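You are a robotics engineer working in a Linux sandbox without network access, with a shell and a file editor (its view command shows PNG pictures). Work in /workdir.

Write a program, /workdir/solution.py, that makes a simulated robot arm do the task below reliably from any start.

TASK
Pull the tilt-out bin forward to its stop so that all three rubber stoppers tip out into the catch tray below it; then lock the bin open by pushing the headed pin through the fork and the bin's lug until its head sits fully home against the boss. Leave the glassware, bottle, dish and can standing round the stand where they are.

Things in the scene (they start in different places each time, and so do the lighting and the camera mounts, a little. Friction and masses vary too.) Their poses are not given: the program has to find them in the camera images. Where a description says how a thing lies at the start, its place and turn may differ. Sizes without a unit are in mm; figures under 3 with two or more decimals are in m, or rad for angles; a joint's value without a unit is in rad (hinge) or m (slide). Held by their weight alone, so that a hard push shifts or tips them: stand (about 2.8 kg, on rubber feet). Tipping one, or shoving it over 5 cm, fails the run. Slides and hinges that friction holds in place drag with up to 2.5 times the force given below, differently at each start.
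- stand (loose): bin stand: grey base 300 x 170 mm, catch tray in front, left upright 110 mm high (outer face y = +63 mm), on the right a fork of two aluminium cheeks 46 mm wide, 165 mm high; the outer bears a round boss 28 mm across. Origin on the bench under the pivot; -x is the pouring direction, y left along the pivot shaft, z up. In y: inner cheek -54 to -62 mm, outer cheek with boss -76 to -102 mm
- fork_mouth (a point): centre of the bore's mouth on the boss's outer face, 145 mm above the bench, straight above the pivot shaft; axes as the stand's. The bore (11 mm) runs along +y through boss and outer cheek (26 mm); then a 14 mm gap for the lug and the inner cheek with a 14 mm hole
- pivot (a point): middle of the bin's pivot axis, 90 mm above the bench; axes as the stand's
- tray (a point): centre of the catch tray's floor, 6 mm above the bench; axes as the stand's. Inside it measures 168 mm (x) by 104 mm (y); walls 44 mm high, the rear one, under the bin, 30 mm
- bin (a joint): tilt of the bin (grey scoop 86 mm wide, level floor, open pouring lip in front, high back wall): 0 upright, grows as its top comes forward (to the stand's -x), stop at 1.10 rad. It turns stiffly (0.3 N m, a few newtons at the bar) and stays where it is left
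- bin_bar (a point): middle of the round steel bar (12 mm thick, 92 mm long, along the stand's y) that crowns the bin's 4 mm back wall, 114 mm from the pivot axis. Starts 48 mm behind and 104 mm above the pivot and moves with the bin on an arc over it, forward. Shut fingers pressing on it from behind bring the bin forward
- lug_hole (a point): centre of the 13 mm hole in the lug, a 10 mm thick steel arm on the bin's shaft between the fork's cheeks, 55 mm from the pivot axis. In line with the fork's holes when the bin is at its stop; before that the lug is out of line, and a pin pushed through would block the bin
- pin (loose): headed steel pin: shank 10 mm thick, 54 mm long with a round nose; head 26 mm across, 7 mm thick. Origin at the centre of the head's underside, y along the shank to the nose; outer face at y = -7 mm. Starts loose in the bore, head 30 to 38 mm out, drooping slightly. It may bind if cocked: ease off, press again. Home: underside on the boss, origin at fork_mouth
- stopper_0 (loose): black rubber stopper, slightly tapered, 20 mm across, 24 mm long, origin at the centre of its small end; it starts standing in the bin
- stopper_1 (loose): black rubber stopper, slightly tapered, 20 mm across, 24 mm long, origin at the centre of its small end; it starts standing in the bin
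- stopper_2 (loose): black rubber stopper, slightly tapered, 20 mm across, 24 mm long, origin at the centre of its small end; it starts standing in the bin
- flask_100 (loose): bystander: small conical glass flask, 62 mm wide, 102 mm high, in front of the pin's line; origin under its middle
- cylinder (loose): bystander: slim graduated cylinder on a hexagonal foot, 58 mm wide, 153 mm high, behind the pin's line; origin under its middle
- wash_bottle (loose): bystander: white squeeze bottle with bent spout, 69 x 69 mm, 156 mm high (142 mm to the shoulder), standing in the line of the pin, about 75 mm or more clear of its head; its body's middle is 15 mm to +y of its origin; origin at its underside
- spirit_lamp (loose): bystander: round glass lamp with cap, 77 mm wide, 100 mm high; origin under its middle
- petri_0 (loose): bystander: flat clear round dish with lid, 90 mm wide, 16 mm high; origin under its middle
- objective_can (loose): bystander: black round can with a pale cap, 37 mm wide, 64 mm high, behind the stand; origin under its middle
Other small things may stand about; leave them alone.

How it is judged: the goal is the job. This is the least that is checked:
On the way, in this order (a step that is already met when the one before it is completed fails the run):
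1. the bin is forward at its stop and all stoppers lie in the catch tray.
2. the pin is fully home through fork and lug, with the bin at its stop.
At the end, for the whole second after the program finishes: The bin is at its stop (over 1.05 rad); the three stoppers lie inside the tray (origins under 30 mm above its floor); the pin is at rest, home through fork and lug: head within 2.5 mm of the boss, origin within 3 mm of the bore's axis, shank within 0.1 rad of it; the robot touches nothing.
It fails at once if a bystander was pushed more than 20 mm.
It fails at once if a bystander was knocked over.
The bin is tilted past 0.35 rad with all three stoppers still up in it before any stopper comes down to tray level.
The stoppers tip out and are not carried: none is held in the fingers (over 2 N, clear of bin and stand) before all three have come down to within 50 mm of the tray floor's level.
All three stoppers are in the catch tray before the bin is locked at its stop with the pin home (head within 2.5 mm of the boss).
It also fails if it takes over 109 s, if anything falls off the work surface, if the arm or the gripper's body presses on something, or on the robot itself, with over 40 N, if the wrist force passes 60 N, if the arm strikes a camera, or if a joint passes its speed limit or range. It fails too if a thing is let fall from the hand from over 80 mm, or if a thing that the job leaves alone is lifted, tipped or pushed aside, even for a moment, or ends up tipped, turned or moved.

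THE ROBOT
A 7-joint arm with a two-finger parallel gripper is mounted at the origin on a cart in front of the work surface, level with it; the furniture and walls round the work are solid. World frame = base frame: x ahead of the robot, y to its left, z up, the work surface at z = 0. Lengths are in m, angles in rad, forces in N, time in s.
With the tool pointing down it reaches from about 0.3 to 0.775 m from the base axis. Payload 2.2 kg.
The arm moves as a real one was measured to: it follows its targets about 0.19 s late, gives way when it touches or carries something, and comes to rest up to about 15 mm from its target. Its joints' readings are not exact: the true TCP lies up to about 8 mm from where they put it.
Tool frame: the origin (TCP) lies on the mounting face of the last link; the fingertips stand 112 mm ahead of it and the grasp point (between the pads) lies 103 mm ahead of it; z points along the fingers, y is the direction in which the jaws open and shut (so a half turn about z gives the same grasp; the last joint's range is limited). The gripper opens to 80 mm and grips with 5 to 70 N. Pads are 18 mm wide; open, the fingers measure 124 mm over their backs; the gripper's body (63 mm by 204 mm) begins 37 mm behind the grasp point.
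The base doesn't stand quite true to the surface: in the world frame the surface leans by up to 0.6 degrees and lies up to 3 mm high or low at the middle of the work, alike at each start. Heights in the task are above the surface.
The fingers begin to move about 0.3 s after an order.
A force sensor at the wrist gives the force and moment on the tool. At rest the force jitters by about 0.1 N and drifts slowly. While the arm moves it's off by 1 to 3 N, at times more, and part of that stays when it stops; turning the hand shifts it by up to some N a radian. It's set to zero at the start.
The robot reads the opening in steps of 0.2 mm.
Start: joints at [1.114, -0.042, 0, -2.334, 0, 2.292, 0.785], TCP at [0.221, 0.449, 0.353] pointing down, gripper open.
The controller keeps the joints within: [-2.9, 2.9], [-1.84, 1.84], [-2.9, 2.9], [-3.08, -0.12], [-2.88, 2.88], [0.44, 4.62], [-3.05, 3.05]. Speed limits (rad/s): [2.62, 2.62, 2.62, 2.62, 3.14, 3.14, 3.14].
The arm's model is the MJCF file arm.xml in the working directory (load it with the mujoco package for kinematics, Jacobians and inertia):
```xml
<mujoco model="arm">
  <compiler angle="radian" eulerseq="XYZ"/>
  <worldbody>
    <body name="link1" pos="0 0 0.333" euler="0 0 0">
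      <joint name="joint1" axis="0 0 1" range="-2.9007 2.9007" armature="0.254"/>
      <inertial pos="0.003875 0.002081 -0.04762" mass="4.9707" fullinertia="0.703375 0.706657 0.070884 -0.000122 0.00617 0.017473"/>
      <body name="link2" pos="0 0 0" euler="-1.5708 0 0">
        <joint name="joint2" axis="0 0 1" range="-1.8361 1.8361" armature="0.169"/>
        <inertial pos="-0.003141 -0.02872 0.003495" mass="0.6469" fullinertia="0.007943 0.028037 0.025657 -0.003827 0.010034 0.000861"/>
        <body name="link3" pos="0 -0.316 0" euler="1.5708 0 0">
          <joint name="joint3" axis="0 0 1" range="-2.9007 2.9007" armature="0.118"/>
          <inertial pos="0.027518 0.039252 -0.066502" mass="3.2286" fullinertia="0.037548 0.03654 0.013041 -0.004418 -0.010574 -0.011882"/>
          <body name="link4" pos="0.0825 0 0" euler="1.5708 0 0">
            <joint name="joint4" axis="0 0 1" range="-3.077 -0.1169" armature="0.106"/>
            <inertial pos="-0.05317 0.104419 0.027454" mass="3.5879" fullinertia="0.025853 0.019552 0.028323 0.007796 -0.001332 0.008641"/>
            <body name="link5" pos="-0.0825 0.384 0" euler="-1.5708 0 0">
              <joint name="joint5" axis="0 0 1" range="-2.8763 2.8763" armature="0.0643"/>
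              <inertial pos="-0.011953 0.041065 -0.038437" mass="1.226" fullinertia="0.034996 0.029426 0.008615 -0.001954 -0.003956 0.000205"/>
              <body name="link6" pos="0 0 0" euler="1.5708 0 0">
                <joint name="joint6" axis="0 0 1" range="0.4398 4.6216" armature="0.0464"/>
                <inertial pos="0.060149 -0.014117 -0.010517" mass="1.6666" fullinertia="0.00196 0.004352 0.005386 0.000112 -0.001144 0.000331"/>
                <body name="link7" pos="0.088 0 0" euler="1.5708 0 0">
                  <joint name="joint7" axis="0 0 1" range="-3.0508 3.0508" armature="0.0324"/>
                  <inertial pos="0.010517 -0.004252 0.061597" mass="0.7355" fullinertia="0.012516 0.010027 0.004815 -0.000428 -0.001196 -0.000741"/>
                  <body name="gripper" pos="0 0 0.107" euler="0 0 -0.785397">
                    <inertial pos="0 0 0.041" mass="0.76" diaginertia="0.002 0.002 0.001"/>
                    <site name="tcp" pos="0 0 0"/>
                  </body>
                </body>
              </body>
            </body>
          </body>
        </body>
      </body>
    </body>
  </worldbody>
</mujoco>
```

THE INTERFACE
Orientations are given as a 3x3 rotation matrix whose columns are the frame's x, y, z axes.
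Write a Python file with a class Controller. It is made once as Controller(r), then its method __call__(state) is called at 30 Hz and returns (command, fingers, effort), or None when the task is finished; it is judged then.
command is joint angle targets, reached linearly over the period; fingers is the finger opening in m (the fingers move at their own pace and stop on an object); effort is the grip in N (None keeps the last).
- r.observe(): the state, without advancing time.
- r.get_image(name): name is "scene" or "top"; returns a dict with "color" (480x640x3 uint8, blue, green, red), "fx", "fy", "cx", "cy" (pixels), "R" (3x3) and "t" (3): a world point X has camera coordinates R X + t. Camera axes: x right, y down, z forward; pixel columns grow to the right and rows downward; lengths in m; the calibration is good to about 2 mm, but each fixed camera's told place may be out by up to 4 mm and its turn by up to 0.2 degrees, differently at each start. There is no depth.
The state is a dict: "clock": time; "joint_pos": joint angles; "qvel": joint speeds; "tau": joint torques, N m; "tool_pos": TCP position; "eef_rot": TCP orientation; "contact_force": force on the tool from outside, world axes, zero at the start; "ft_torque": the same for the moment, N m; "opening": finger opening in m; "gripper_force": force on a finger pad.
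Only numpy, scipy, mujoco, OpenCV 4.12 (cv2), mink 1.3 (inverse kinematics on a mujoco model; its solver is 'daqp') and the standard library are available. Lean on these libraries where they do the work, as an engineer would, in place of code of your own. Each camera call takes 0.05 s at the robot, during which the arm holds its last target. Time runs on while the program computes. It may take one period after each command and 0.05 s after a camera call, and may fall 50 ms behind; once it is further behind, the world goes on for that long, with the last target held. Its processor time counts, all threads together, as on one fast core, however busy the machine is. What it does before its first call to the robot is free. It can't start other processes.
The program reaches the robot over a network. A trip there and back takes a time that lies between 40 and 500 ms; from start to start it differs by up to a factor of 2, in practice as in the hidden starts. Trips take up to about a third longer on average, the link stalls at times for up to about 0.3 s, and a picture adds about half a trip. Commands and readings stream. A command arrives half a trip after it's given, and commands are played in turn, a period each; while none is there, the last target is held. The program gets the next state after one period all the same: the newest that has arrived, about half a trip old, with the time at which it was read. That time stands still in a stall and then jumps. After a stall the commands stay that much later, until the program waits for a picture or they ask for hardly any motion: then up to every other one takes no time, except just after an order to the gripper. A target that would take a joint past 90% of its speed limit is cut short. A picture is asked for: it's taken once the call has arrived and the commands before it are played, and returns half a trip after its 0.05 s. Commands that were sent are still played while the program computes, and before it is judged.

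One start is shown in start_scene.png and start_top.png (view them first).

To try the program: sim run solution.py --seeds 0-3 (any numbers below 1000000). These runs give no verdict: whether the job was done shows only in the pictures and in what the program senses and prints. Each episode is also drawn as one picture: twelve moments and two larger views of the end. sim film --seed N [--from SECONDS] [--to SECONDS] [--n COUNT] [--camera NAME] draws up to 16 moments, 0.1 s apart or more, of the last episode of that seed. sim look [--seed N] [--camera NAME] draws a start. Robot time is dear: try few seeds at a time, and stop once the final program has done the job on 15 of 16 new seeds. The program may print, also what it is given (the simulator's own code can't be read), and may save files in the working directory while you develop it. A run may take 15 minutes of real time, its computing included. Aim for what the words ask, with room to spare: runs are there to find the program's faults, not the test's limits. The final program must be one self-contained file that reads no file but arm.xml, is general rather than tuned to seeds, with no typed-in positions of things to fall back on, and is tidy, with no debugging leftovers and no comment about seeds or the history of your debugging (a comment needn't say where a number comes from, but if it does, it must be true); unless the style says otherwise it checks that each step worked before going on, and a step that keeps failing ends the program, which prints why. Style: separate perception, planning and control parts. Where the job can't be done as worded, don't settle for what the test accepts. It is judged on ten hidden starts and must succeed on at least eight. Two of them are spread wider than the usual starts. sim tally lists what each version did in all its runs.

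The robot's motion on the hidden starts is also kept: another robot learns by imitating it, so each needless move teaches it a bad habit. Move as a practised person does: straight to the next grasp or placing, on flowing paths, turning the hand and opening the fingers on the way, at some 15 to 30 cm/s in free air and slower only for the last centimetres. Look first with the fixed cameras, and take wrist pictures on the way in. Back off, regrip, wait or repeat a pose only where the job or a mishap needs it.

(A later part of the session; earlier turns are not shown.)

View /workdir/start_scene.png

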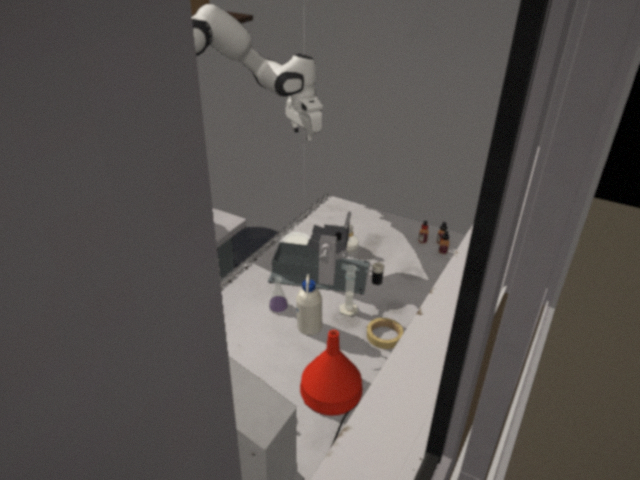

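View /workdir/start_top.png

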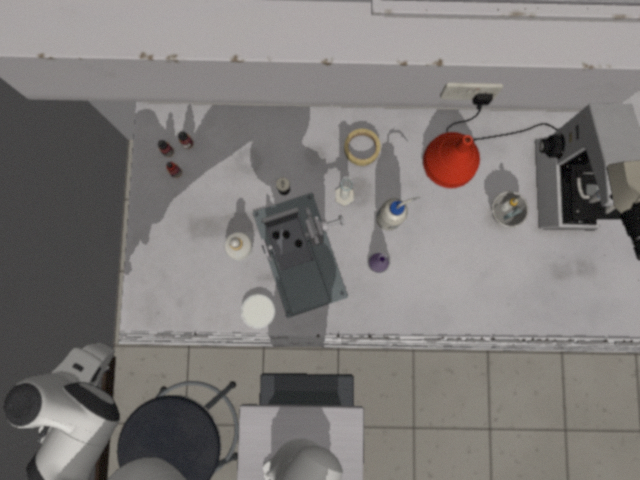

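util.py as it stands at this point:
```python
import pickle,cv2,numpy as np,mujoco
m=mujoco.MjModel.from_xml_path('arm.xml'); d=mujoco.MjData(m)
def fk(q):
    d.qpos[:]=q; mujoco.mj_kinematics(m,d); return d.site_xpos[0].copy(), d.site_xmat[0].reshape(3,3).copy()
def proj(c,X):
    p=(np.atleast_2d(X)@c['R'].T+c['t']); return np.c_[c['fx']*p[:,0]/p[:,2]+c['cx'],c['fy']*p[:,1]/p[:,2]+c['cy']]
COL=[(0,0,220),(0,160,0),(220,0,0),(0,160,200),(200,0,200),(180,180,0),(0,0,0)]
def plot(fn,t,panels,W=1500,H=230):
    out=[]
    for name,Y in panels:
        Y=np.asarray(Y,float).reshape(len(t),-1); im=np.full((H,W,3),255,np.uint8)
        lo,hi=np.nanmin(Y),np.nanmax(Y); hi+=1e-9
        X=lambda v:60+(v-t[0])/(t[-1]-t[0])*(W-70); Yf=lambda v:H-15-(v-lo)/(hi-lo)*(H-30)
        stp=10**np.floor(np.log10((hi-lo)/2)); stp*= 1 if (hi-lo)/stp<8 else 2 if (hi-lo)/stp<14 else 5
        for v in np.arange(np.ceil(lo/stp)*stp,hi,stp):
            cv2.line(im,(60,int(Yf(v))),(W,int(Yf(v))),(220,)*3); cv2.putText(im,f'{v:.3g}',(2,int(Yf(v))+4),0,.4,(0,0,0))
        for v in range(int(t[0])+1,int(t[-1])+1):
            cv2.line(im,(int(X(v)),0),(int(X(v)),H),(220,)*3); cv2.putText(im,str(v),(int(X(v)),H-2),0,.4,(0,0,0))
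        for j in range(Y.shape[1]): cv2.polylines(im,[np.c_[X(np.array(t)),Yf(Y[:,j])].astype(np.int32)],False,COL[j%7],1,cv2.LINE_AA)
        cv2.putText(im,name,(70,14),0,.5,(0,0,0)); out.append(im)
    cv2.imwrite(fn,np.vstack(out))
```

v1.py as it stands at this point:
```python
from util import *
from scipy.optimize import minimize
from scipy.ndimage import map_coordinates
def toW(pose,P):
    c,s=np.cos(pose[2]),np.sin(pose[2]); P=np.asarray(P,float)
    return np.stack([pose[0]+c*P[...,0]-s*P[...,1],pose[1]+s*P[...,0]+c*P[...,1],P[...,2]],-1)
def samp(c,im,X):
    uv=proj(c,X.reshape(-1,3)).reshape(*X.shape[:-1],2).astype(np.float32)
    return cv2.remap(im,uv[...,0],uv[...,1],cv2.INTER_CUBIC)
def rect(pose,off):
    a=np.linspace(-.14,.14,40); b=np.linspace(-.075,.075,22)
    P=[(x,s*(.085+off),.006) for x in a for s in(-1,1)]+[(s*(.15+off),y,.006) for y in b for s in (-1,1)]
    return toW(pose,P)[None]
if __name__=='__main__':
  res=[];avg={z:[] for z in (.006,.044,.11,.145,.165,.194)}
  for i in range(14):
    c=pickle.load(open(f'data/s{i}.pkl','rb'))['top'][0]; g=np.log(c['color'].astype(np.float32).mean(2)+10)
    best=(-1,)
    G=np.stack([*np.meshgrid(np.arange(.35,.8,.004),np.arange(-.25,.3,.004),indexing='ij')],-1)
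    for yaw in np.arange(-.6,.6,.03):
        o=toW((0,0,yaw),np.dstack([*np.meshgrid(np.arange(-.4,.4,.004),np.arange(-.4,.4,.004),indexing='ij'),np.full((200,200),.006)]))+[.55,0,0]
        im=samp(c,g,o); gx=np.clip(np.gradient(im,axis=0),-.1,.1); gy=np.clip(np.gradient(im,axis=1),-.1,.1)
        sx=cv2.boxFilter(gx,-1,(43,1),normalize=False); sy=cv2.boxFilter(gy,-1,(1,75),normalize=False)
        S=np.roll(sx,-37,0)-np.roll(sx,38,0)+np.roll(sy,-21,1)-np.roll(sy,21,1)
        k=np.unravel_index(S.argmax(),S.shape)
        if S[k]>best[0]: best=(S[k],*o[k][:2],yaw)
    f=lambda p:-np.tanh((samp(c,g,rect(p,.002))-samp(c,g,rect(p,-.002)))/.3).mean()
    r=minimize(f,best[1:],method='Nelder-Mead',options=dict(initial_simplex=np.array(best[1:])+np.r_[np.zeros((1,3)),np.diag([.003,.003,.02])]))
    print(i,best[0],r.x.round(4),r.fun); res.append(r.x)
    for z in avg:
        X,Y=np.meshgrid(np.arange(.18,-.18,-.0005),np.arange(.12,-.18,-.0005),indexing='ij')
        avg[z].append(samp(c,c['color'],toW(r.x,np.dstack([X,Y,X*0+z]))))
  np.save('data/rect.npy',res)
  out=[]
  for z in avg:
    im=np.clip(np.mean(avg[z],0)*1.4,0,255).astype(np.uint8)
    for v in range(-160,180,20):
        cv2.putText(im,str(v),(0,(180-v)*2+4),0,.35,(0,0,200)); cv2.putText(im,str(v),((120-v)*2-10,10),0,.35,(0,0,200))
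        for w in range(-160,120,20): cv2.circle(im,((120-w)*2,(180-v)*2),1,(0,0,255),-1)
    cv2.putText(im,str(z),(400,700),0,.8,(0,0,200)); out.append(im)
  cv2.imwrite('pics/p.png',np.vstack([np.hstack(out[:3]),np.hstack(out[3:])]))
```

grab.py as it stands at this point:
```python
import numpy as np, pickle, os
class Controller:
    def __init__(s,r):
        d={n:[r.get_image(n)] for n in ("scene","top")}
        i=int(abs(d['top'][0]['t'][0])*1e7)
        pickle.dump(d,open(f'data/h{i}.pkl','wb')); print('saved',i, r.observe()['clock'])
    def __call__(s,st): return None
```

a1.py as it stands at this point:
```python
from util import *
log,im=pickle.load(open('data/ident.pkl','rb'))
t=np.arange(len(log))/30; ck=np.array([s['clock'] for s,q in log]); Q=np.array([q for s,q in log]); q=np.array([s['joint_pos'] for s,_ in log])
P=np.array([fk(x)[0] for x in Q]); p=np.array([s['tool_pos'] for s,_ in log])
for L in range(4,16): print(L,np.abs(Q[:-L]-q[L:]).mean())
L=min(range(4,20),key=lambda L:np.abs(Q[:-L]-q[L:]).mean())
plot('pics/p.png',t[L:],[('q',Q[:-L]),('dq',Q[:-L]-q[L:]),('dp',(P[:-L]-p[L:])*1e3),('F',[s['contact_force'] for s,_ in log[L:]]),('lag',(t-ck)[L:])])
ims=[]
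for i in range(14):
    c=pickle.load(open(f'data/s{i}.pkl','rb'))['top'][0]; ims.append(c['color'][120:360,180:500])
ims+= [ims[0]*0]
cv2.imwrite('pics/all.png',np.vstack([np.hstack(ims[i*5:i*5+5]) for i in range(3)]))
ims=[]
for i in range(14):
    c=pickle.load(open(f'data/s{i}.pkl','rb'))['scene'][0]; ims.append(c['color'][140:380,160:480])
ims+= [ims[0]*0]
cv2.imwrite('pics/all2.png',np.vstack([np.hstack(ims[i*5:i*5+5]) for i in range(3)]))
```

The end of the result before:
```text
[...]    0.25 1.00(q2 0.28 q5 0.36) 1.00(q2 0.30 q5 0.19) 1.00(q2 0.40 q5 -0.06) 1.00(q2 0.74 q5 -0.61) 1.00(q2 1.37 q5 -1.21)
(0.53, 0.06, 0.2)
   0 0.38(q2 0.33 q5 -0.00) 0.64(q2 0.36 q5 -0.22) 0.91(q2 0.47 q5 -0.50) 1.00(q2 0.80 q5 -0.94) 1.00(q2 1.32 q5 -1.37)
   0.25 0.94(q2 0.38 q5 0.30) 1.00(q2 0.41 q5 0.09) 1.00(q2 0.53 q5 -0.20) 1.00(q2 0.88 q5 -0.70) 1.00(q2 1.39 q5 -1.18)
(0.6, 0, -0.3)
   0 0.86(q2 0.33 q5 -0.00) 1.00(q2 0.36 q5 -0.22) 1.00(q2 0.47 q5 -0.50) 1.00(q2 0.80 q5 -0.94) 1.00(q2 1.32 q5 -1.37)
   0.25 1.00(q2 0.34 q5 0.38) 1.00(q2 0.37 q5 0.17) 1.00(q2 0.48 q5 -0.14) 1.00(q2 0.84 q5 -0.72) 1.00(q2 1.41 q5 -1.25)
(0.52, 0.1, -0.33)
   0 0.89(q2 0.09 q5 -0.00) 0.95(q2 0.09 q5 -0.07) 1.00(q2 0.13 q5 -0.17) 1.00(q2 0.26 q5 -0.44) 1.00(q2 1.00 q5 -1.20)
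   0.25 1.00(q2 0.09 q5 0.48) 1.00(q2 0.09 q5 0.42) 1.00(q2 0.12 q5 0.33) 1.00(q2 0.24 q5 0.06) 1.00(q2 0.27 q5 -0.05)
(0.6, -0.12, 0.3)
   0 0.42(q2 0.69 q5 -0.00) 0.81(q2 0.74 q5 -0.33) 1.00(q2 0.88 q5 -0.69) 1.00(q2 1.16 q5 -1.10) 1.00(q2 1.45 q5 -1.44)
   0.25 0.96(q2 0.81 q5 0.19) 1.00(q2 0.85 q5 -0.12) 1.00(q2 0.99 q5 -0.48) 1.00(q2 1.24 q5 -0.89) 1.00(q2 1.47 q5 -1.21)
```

```bash
cd /workdir; cat > solution.py <<'E'
"""Tip the tilt-out bin into its tray, then lock it open with the headed pin.

Both are done with shut fingers pointing down and the jaws' axis along the stand's x, so that the
gripper's body stays above the fork and the bystanders. Units: m, rad, N, s.
"""
from collections import deque
from dataclasses import dataclass

import cv2
import mink
import mujoco
import numpy as np
from scipy.interpolate import BSpline
from scipy.optimize import minimize
from scipy.spatial.transform import Rotation, Slerp

DT = 1 / 30


class StepFailed(Exception):
    """A step could not be done; the message says why."""


# ---------------------------------------------------------------- the stand, in its own frame

PLATE_CENTRE = np.array([-0.030, -0.0193, 0.006])
PLATE_HALF = np.array([0.150, 0.085])
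PIVOT = np.array([0.0, 0.0, 0.090])
BAR = np.array([0.048, 0.0, 0.104])         # from the pivot, bin upright
STOP = 1.10
CHEEK_TOP, CHEEK_YS = 0.165, (-0.058, -0.080)
MOUTH = np.array([0.0, -0.102, 0.145])
HEAD_THICKNESS = 0.007
PIN_OUT_MAX = 0.038
X, Y, Z = np.eye(3)


def tilted(vector, tilt):
    """A vector fixed to the bin, in the stand's axes."""
    return Rotation.from_rotvec(-tilt * Y).apply(vector)


@dataclass
class Stand:
    x: float
    y: float
    yaw: float

    @property
    def rot(self):
        c, s = np.cos(self.yaw), np.sin(self.yaw)
        return np.array([[c, -s, 0], [s, c, 0], [0, 0, 1]])

    def world(self, points):
        return np.asarray(points) @ self.rot.T + [self.x, self.y, 0]

    def local(self, points):
        return (np.asarray(points) - [self.x, self.y, 0]) @ self.rot


# ---------------------------------------------------------------- perception

def grid(xs, ys, z):
    gx, gy = np.meshgrid(xs, ys, indexing="ij")
    return np.dstack([gx, gy, np.full_like(gx, z)])


class View:
    """One picture, read as log brightness at points of the world."""

    def __init__(self, shot):
        self.shot = shot
        self.image = np.log(shot["color"].astype(np.float32).mean(2) + 10)

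    def at(self, points):
        s = self.shot
        p = points @ s["R"].T + s["t"]
        uv = p[..., :2] / p[..., 2:] * [s["fx"], s["fy"]] + [s["cx"], s["cy"]]
        uv = uv.reshape(-1, points.shape[-2], 2).astype(np.float32)
        values = cv2.remap(self.image, uv, None, cv2.INTER_CUBIC, borderMode=cv2.BORDER_REPLICATE)
        return values.reshape(points.shape[:-1])

    def contrast(self, stand, pairs):
        """How well (brighter, darker) pairs of points on the stand hold, from -1 to 1."""
        bright, dark = self.at(stand.world(pairs))
        return float(np.tanh((bright - dark) / 0.4).mean())


def edge_pairs(a, b, to_bright, count):
    line = np.linspace(a, b, count)
    return np.stack([line + to_bright, line - to_bright])


def ridge_pairs(a, b, to_side, count):
    line = np.linspace(a, b, count)
    return np.stack([np.vstack([line, line]), np.vstack([line + to_side, line - to_side])])


def plate_pairs():
    """The base plate's outline: darker than the bench round it."""
    hx, hy = PLATE_HALF[0] * X, PLATE_HALF[1] * Y
    pairs = []
    for s in (-1, 1):
        side, end = PLATE_CENTRE + s * hy, PLATE_CENTRE + s * hx
        pairs.append(edge_pairs(side - 0.94 * hx, side + 0.94 * hx, 0.002 * s * Y, 40))
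        pairs.append(edge_pairs(end - 0.9 * hy, end + 0.9 * hy, 0.002 * s * X, 24))
    return np.concatenate(pairs, axis=1)


def fork_pairs():
    """The cheeks' bright top faces."""
    pairs = []
    for y in CHEEK_YS:
        top = np.array([0, y, CHEEK_TOP])
        pairs.append(ridge_pairs(top - 0.02 * X, top + 0.02 * X, 0.007 * Y, 8))
        for s in (-1, 1):
            end = top + 0.023 * s * X
            pairs.append(edge_pairs(end - 0.002 * Y, end + 0.002 * Y, -0.002 * s * X, 3))
    return np.concatenate(pairs, axis=1)


def bar_pairs(tilt):
    """The bright steel bar."""
    bar = PIVOT + tilted(BAR, tilt)
    return ridge_pairs(bar - 0.04 * Y, bar + 0.04 * Y, 0.008 * X, 16)


def plate_candidates(view, count=4):
    """The likeliest stand poses, from a search of the arm's reach for the plate's outline."""
    cell, centre = 0.004, np.array([0.56, 0.0])
    steps = np.arange(-0.46, 0.46, cell)
    cells = grid(steps, steps, PLATE_CENTRE[2])
    nx, ny = np.round(PLATE_HALF / cell).astype(int)
    found = []
    for yaw in np.arange(-1.0, 1.0, 0.035):
        points = Stand(*centre, yaw).world(cells)
        gx, gy = np.clip(np.gradient(view.at(points)), -0.1, 0.1)
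        ends = cv2.boxFilter(gx, -1, (2 * ny + 1, 1), normalize=False)
        sides = cv2.boxFilter(gy, -1, (1, 2 * nx + 1), normalize=False)
        score = np.roll(ends, 1 - nx, 0) - np.roll(ends, nx, 0) + np.roll(sides, -ny, 1) - np.roll(sides, ny, 1)
        best = np.unravel_index(score.argmax(), score.shape)
        origin = Stand(*points[best][:2], yaw).world(-PLATE_CENTRE)
        found.append((score[best], Stand(*origin[:2], yaw)))
    return [stand for _, stand in sorted(found, key=lambda f: -f[0])[:count]]


def fit_stand(view, guess, pairs):
    start = np.array([guess.x, guess.y, guess.yaw])
    simplex = start + np.vstack([np.zeros(3), np.diag([0.003, 0.003, 0.02])])
    fit = minimize(lambda p: -view.contrast(Stand(*p), pairs), start, method="Nelder-Mead",
                   options=dict(initial_simplex=simplex, xatol=2e-4, fatol=1e-3))
    return Stand(*fit.x), -fit.fun


def find_stand(view):
    """The stand's pose with the bin upright, or None if the picture doesn't show it."""
    pairs = np.concatenate([plate_pairs(), fork_pairs(), bar_pairs(0.0)], axis=1)
    stand, score = max((fit_stand(view, guess, pairs) for guess in plate_candidates(view)), key=lambda f: f[1])
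    return stand if score > 0.17 else None


# ---------------------------------------------------------------- planning

FINGER_HALF_WIDTH = 0.009                   # along the stand's y
PUSH_POINT = np.array([0.059, 0.0, 0.086])  # fingertips on the back wall under the bar, from the pivot
PUSH_HEIGHT = 0.134                         # fingertips just low enough to cover the pin's head
PIN_HOME_Y = MOUTH[1] - HEAD_THICKNESS - FINGER_HALF_WIDTH
PIN_READY_Y = PIN_HOME_Y - PIN_OUT_MAX - 0.014
FREE_SPEED, TILT_SPEED, TOUCH_SPEED, ACCELERATION = 0.28, 0.06, 0.03, 0.6
ELBOW_SWIVEL = 0.9                          # joint 3: keeps the forearm out of the top camera's view of the tray


def hand_rotation(stand):
    return stand.rot @ Rotation.from_rotvec(0.03 * X).as_matrix() @ np.column_stack([Y, X, -Z])


def timed_path(corners, limits, start_speed=0.0, end_speed=0.0):
    """One point a period along a B-spline over the corners, within a speed limit for each corner."""
    degree = min(3, len(corners) - 1)
    knots = np.r_[np.zeros(degree), np.linspace(0, 1, len(corners) - degree + 1), np.ones(degree)]
    u = np.linspace(0, 1, 400)
    dense = BSpline(knots, np.column_stack([corners, limits]), degree)(u)
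    points, speed = dense[:, :3], dense[:, 3].copy()
    ds = np.maximum(np.linalg.norm(np.diff(points, axis=0), axis=1), 1e-9)
    s = np.r_[0, np.cumsum(ds)]
    curvature = np.linalg.norm(np.gradient(np.gradient(points, s, axis=0), s, axis=0), axis=1)
    speed = np.minimum(speed, np.sqrt(ACCELERATION / (curvature + 1e-6)))
    speed[0], speed[-1] = start_speed, end_speed
    for i in range(len(ds)):
        speed[i + 1] = min(speed[i + 1], np.sqrt(speed[i] ** 2 + 2 * ACCELERATION * ds[i]))
    for i in reversed(range(len(ds))):
        speed[i] = min(speed[i], np.sqrt(speed[i + 1] ** 2 + 2 * ACCELERATION * ds[i]))
    times = np.r_[0, np.cumsum(2 * ds / (speed[1:] + speed[:-1]))]
    ticks = np.linspace(0, times[-1], max(2, round(times[-1] / DT) + 1))[1:]
    return np.column_stack([np.interp(ticks, times, axis) for axis in points.T])


def push_point(tilt):
    return PIVOT + tilted(PUSH_POINT, tilt)


def path_to_bar(stand, tip):
    """Round the bar's left end and down behind it, arriving along the arc of the pull."""
    touch = push_point(-0.10)
    corners = stand.world([touch + [0.005, 0.16, 0.075], touch + [0.03, 0.05, 0.05],
                           touch + [0.025, 0.0, -0.008], touch])
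    return timed_path(np.vstack([tip, corners]), [FREE_SPEED] * 3 + [0.1, TILT_SPEED], end_speed=TILT_SPEED)


def tilt_angles(start, end):
    """The bin's tilt for each period of the pull, slowing as it nears the stop."""
    radius, angles = np.linalg.norm(PUSH_POINT), [start]
    while angles[-1] < end:
        speed = np.interp(angles[-1], [STOP - 0.35, STOP - 0.05], [TILT_SPEED, TOUCH_SPEED])
        angles.append(angles[-1] + speed / radius * DT)
    return angles[1:]


def path_to_pin(stand, tip):
    """Up off the bin, over the fork and down in front of the pin's head."""
    x, y, _ = stand.local(tip)
    corners = stand.world([[x + 0.012, y, 0.215], [x + 0.03, -0.06, 0.215], [0, PIN_READY_Y - 0.005, 0.215],
                           [0, PIN_READY_Y, 0.17], [0, PIN_READY_Y, PUSH_HEIGHT]])
    return timed_path(np.vstack([tip, corners]), [FREE_SPEED] * 4 + [0.12, 0.06])


def path_away(stand, tip):
    """Back off the pin's head, up, and aside until the top camera sees the fork."""
    x, y, z = stand.local(tip)
    corners = stand.world([[x, PIN_HOME_Y - 0.03, z], [x, PIN_HOME_Y - 0.035, 0.225], [x, -0.22, 0.235]])
    return timed_path(np.vstack([tip, corners]), [FREE_SPEED] * 4)


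# ---------------------------------------------------------------- control

class Arm:
    """Turns fingertip poses into joint targets for a soft, late arm with dry friction in its joints."""

    TIP = 0.112
    JOINT_STIFFNESS = np.array([36, 28, 51, 24.5, 35, 24.5, 10])
    TOOL_STIFFNESS = np.array([400, 400, 400, 15, 15, 15])
    FRICTION = np.array([0.85, 1.05, 0.75, 0.75, 0.75, 0.7, 0.3])
    SAG = np.array([0.15, -1.1, 0.1, 0.78, -0.05, 0.05, 0.0])
    TRIM_RATE, TRIM_MAX = 0.8, 0.012

    def __init__(self):
        self.model = mujoco.MjModel.from_xml_path("arm.xml")
        self.config = mink.Configuration(self.model)
        self.tool_task = mink.FrameTask("tcp", "site", position_cost=1.0, orientation_cost=0.2, lm_damping=1e-2)
        self.elbow_task = mink.PostureTask(self.model, cost=[0, 0, 0.02, 0, 0, 0, 0])
        self.limits = [mink.ConfigurationLimit(self.model, min_distance_from_limits=0.06),
                       mink.VelocityLimit(self.model, {f"joint{i}": 1.8 for i in range(1, 8)})]
        self.trail = deque(maxlen=30)
        self.forces = deque(maxlen=5)
        self.readings = deque(maxlen=10)
        self.slip = np.zeros(7)
        self.assist = np.zeros(7)
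        self.trim = np.zeros(3)
        self.force_zero = np.zeros(3)

    def start(self, state):
        self.sense(state)
        self.config.update(state["joint_pos"])
        self.goal, self.rot, self.swivel = self.tip.copy(), state["eef_rot"], state["joint_pos"][2]

    def sense(self, state):
        self.tip = state["tool_pos"] + self.TIP * state["eef_rot"][:, 2]
        self.opening = state["opening"]
        if not self.readings or state["clock"] > self.readings[-1][0]:
            self.readings.append((state["clock"], self.tip))
            self.forces.append(state["contact_force"])

    @property
    def force(self):
        return np.mean(self.forces, axis=0) - self.force_zero

    @property
    def velocity(self):
        (t0, p0), (t1, p1) = self.readings[0], self.readings[-1]
        return (p1 - p0) / max(t1 - t0, DT)

    def target(self, goal, push=np.zeros(3), trim_axes=np.eye(3)):
        """Joint target that brings the fingertips to goal, where they are to exert the force push."""
        self._trim(goal, trim_axes)
        self.goal = goal
        before = self.config.q
        tcp = goal + self.trim - self.TIP * self.rot[:, 2]
        self.tool_task.set_target(mink.SE3.from_rotation_and_translation(mink.SO3.from_matrix(self.rot), tcp))
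        self.elbow_task.set_target(self.swivel * np.eye(7)[2])
        step = mink.solve_ik(self.config, [self.tool_task, self.elbow_task], DT, "daqp", 1e-6, limits=self.limits)
        self.config.integrate_inplace(step, DT)
        q = self.config.q

        jac = np.zeros((6, 7))
        mujoco.mj_jacSite(self.model, self.config.data, jac[:3], jac[3:], self.model.site("tcp").id)
        stiffness = np.diag(self.JOINT_STIFFNESS) + jac.T * self.TOOL_STIFFNESS @ jac
        self.slip = np.clip(self.slip + (q - before) / 0.002, -1, 1)
        wrench = np.r_[push, np.cross(self.TIP * self.rot[:, 2], push)]
        torque = self.FRICTION * self.slip + self.SAG + jac.T @ wrench
        self.assist += 0.3 * (np.linalg.solve(stiffness, torque) - self.assist)
        return q + self.assist

    def _trim(self, goal, axes):
        """Integrate the distance from the path just commanded, which the link's delay doesn't affect."""
        self.trail.append(goal)
        trail = np.array(self.trail)
        if len(trail) > 1:
            spans = np.diff(trail, axis=0)
            share = ((self.tip - trail[:-1]) * spans).sum(1) / ((spans ** 2).sum(1) + 1e-12)
            errors = trail[:-1] + np.clip(share, 0, 1)[:, None] * spans - self.tip
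            error = errors[np.linalg.norm(errors, axis=1).argmin()]
            if np.linalg.norm(self.velocity) < 0.12 and len(axes):
                self.trim += self.TRIM_RATE * DT * axes.T @ axes @ error
                self.trim = np.clip(self.trim, -self.TRIM_MAX, self.TRIM_MAX)


class Controller:
    def __init__(self, r):
        self.arm = Arm()
        self.robot = r
        self.stand = None
        self.script = self.job()

    def __call__(self, state):
        if self.stand is None:
            self.arm.start(state)
        self.arm.sense(state)
        try:
            return next(self.script), 0.0, 30.0
        except StopIteration:
            print("Done: the stoppers are in the tray and the bin is locked open.")
        except StepFailed as failure:
            print("Stopped:", failure)
        return None

    def look(self):
        return View(self.robot.get_image("top"))

    def follow(self, path):
        for point in path:
            yield self.arm.target(point)

    def job(self):
        self.stand = find_stand(self.look())
        yield from self.reach_bar()
        yield from self.pull_bin()
        yield from self.follow(path_to_pin(self.stand, self.arm.goal))
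        self.look()
        yield from self.push_pin()
        yield from self.follow(path_away(self.stand, self.arm.goal))
        self.look()

    def reach_bar(self):
        arm = self.arm
        path = path_to_bar(self.stand, arm.goal)
        turn = Slerp([0, 1], Rotation.from_matrix([arm.rot, hand_rotation(self.stand)]))
        swivel = arm.swivel
        for i, point in enumerate(path):
            u = min(1.0, (i + 1) / (0.85 * len(path)))
            u = u * u * (3 - 2 * u)
            arm.rot, arm.swivel = turn(u).as_matrix(), swivel + u * (ELBOW_SWIVEL - swivel)
            yield arm.target(point)
        arm.force_zero = np.mean(arm.forces, axis=0)

    def pull_bin(self):
        arm, stand = self.arm, self.stand
        for tilt in tilt_angles(-0.10, STOP):
            inward = stand.rot @ tilted(-X, tilt)
            push = inward * np.interp(tilt, [-0.05, 0.1], [0, 5.0])
            yield arm.target(stand.world(push_point(tilt)), push, stand.rot.T[1:2])
        yield from self.press(stand.rot @ tilted(-X, STOP - 0.3), push, 0.018, stand.rot.T[1:2], 2.0)

    def press(self, direction, push, lead, axes, T):
        arm = self.arm
        for _ in range(int(T / DT)):
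            room = lead - (arm.goal - arm.tip) @ direction
            yield arm.target(arm.goal + np.clip(room, 0, TOUCH_SPEED * DT) * direction, push, axes)

    def push_pin(self):
        arm, stand = self.arm, self.stand
        yield from self.follow([arm.goal] * 6)
        arm.force_zero = np.mean(arm.forces, axis=0)
        yield from self.press(stand.rot @ Y, np.zeros(3), 0.016, stand.rot.T[::2], 4.5)
E
cat > tail.py <<'E'

import pickle as _pk
_C=Controller
class _R:
    def __init__(s,r,o): s.r=r; s.o=o
    def observe(s): return s.r.observe()
    def get_image(s,n):
        im=s.r.get_image(n); s.o.ims.append((len(s.o.log),n,im)); return im
class Controller(_C):
    def __init__(s,r):
        s.log=[]; s.ims=[]; s._r=r; _C.__init__(s,_R(r,s))
    def __call__(s,st):
        o=_C.__call__(s,st); a=s.arm
        g=s.script; nm=[]
        while g is not None and hasattr(g,'gi_code'): nm.append(g.gi_code.co_name); g=g.gi_yieldfrom
        s.log.append(dict(st=st,q=None if o is None else o[0],goal=a.goal.copy(),tip=a.tip.copy(),trim=a.trim.copy(),f0=a.force_zero.copy(),ph='/'.join(nm),stand=None if s.stand is None else (s.stand.x,s.stand.y,s.stand.yaw)))
        if o is None:
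            s.ims.append((len(s.log),'scene',s._r.get_image('scene')))
            i=int(abs(s.ims[0][2]['t'][0])*1e7); _pk.dump((s.log,s.ims),open(f'data/h{i}.pkl','wb')); print('saved',i)
        return o
E
cat > run.sh <<'E'
#!/bin/bash
cat ${2:-solution.py} tail.py $3 > dev.py
sim run dev.py --seeds $1 > out.txt 2>&1; cat out.txt
awk '/^seed [0-9]+:/{s=$2; sub(":","",s)} /saved/{system("mv data/h"$2".pkl data/r"s".pkl")}' out.txt
E
chmod +x run.sh
cat > t1.py <<'E'
from solution import *
import pickle,time
old=np.load('data/rect.npy')
for i in range(14):
    v=View(pickle.load(open(f'data/s{i}.pkl','rb'))['top'][0]); t=time.process_time(); s=find_stand(v); t=time.process_time()-t
    print(i,np.round([s.x,s.y,s.yaw],4),(s.local([*old[i][:2],0])[:2]*1e3).round(1),round(s.yaw-old[i][2],4),[round(v.contrast(s,p),2) for p in (plate_pairs(),fork_pairs(),bar_pairs(0))],round(t,2))
# kinematic dry run
from util import fk
for stand in (Stand(.62,-.1,-.35),Stand(.68,.22,.5),Stand(.5,-.15,.5)):
    c=Controller(None); q=np.array([1.114,-.042,0,-2.334,0,2.292,.785]); p,R=fk(q); c.arm.start(dict(joint_pos=q,tool_pos=p,eef_rot=R,opening=0,clock=0,contact_force=np.zeros(3))); c.stand=stand; c.arm.TRIM_RATE=0
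    Q=[];E=[];t=time.process_time()
    for x in c.reach_bar():
        p,R=fk(c.arm.config.q); Q.append(x); E.append(np.linalg.norm(p+.112*R[:,2]-c.arm.goal))
    print(len(Q)/30,(time.process_time()-t)/len(Q),np.abs(np.diff(Q,axis=0)).max(0).round(3)*30,max(E),E[-1],Q[-1].round(2))
E
python t1.py
```

```text
0 [ 0.6237 -0.1044 -0.3448] [-29.7 -20. ] 0.0027 [0.32, 0.77, 0.7] 0.18
1 [0.6213 0.2051 0.3131] [-31.2 -18.7] -0.0061 [0.52, 0.67, 0.65] 0.18
2 [ 0.6131 -0.0085 -0.2837] [-30.  -19.3] -0.0 [0.41, 0.81, 0.67] 0.18
3 [ 0.5424 -0.099   0.0566] [-30.6 -19. ] -0.0017 [0.32, 0.68, 0.66] 0.18
4 [ 0.6196  0.1203 -0.2968] [-30.  -19.7] 0.0022 [0.45, 0.71, 0.6] 0.17
5 [ 0.5401 -0.0137 -0.1541] [-30.1 -19.5] 0.0003 [0.49, 0.74, 0.76] 0.17
6 [ 0.5208  0.0754 -0.0853] [-30.8 -19.4] -0.005 [0.29, 0.57, 0.61] 0.18
7 [ 0.601   0.123  -0.1929] [-29.7 -20. ] 0.001 [0.41, 0.75, 0.55] 0.19
8 [0.553  0.0845 0.2005] [-30.5 -19. ] -0.0014 [0.46, 0.73, 0.79] 0.18
9 [0.5352 0.0641 0.1898] [-30.9 -19.1] -0.0015 [0.36, 0.62, 0.63] 0.2
10 [ 0.5866  0.0174 -0.2445] [-30.3 -18.9] -0.0021 [0.44, 0.73, 0.63] 0.2
11 [ 0.5344  0.0851 -0.3326] [-30.9 -21.5] -0.0033 [0.38, 0.71, 0.66] 0.19
12 [ 0.6112  0.1411 -0.2293] [-29.9 -19.5] -0.0014 [0.43, 0.69, 0.6] 0.19
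13 [ 0.5559  0.1193 -0.1721] [-30.1 -19.8] 0.0007 [0.35, 0.71, 0.65] 0.19
3.6333333333333333 0.00030195866972476925 [0.93 0.75 0.45 0.87 0.6  0.51 0.63] 0.00024849049065872174 2.157952573551469e-05 [-0.89  0.81  0.9  -1.59 -0.67  2.08 -0.25]
2.8666666666666667 0.0002883290581395364 [0.87 0.96 0.57 1.62 0.69 0.69 0.84] 0.000654690528102383 6.503567967561932e-05 [-0.12  1.13  0.9  -0.97 -0.78  1.81 -0.68]
3.066666666666667 0.00028427608695652285 [1.2  0.9  0.51 0.51 0.96 0.33 1.38] 0.0001897054923509576 8.228537547201455e-06 [-1.1   0.41  0.91 -2.12 -0.42  2.33 -1.22]
```

```bash
cd /workdir; ./run.sh 0; cat > a3.py <<'E'
from util import *
from solution import *
import sys
sd=sys.argv[1]
log,ims=pickle.load(open(f'data/r{sd}.pkl','rb')); log=[l for l in log if l['stand']]; S=Stand(*log[-1]['stand'])
t=np.arange(len(log))/30; tip=S.local([l['tip'] for l in log])*1e3; goal=S.local([l['goal'] for l in log])*1e3
F=np.array([l['st']['contact_force']-l['f0'] for l in log])@S.rot
last=None
for k,l in enumerate(log):
    if l['ph']!=last: print(round(t[k],2),round(l['st']['clock'],2),l['ph'],tip[k].round(1),goal[k].round(1),F[k].round(1),(l['trim']@S.rot*1e3).round(1)); last=l['ph']
k=int(2.3*30); C=lambda a,lo,hi:np.clip(np.c_[tip[k:,a],goal[k:,a]],lo,hi)
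r=lambda P:np.hypot(P[k:,0],P[k:,2]-90)
plot('pics/p.png',t[k:],[('x',C(0,-80,100)),('y',C(1,-180,20)),('z',C(2,125,220)),('r',np.clip(np.c_[r(tip),r(goal)],90,120)),('F',F[k:]),('trim',np.array([l['trim']@S.rot*1e3 for l in log[k:]]))],H=220)
out=[]
for _,n,c in ims:
    u,v=proj(c,S.world([-.03,-.04,.07]))[0].astype(int); out.append(cv2.resize(c['color'][v-75:v+75,u-70:u+70],None,fx=3.5,fy=3.5,interpolation=cv2.INTER_CUBIC))
cv2.imwrite('pics/c.png',np.hstack(out))
E
python a3.py 0
```

View /workdir/pics/p.png

View /workdir/pics/c.png

```text
seed 0: ran (18.86 s, 0.16 s of it while the program computed)
  peaks (forces smoothed over 0.04 s; joint_speed as a share of its limit): {'wrist_N': 12.01, 'joint_speed': 0.36}
  printed:
    Done: the stoppers are in the tray and the bin is locked open.
    saved 299470
seed 0 drawn, picture: /workdir/pics/film_16_0.png
1 run
0.0 0.0 job/reach_bar [-566.4  384.2  240.1] [-564.7  383.6  240.1] [0. 0. 0.] [0. 0. 0.]
3.63 4.12 job/pull_bin [ 94.7  29.7 189.6] [ 65.8   0.  171. ] [ 1.  -1.1 -0.2] [ 0.6 -0.3  0.3]
6.0 6.47 job/pull_bin/press [-28.3   1.3 186.4] [-50.    0.  181.5] [ 5.  -0.1  1. ] [ 0.6 -0.3  0.3]
8.0 8.47 job/follow [-46.    1.  180.2] [-61.1  -0.  170.5] [9.7 1.9 6.2] [ 0.2 -2.   0. ]
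9.8 10.27 job/push_pin/follow [  -9.8 -176.1  182.1] [   0. -170.  134.] [-1.2 -1.  -0.7] [-6.5 -2.6  1.2]
10.0 10.98 job/push_pin/press [  -5.8 -173.4  133.2] [  -0. -169.  134.] [0.1 0.1 0.2] [-5.4 -2.2  1.4]
14.5 15.48 job/follow [   0.4 -120.9  134.4] [  -0.  -105.1  134. ] [-3.2 -6.5  3.5] [-2.  -1.8 -1. ]
15.53 16.52 job [   1.8 -169.   194.7] [  -0. -220.  235.] [-0.8  1.3  1.2] [-2.2  0.5  0.8]
```

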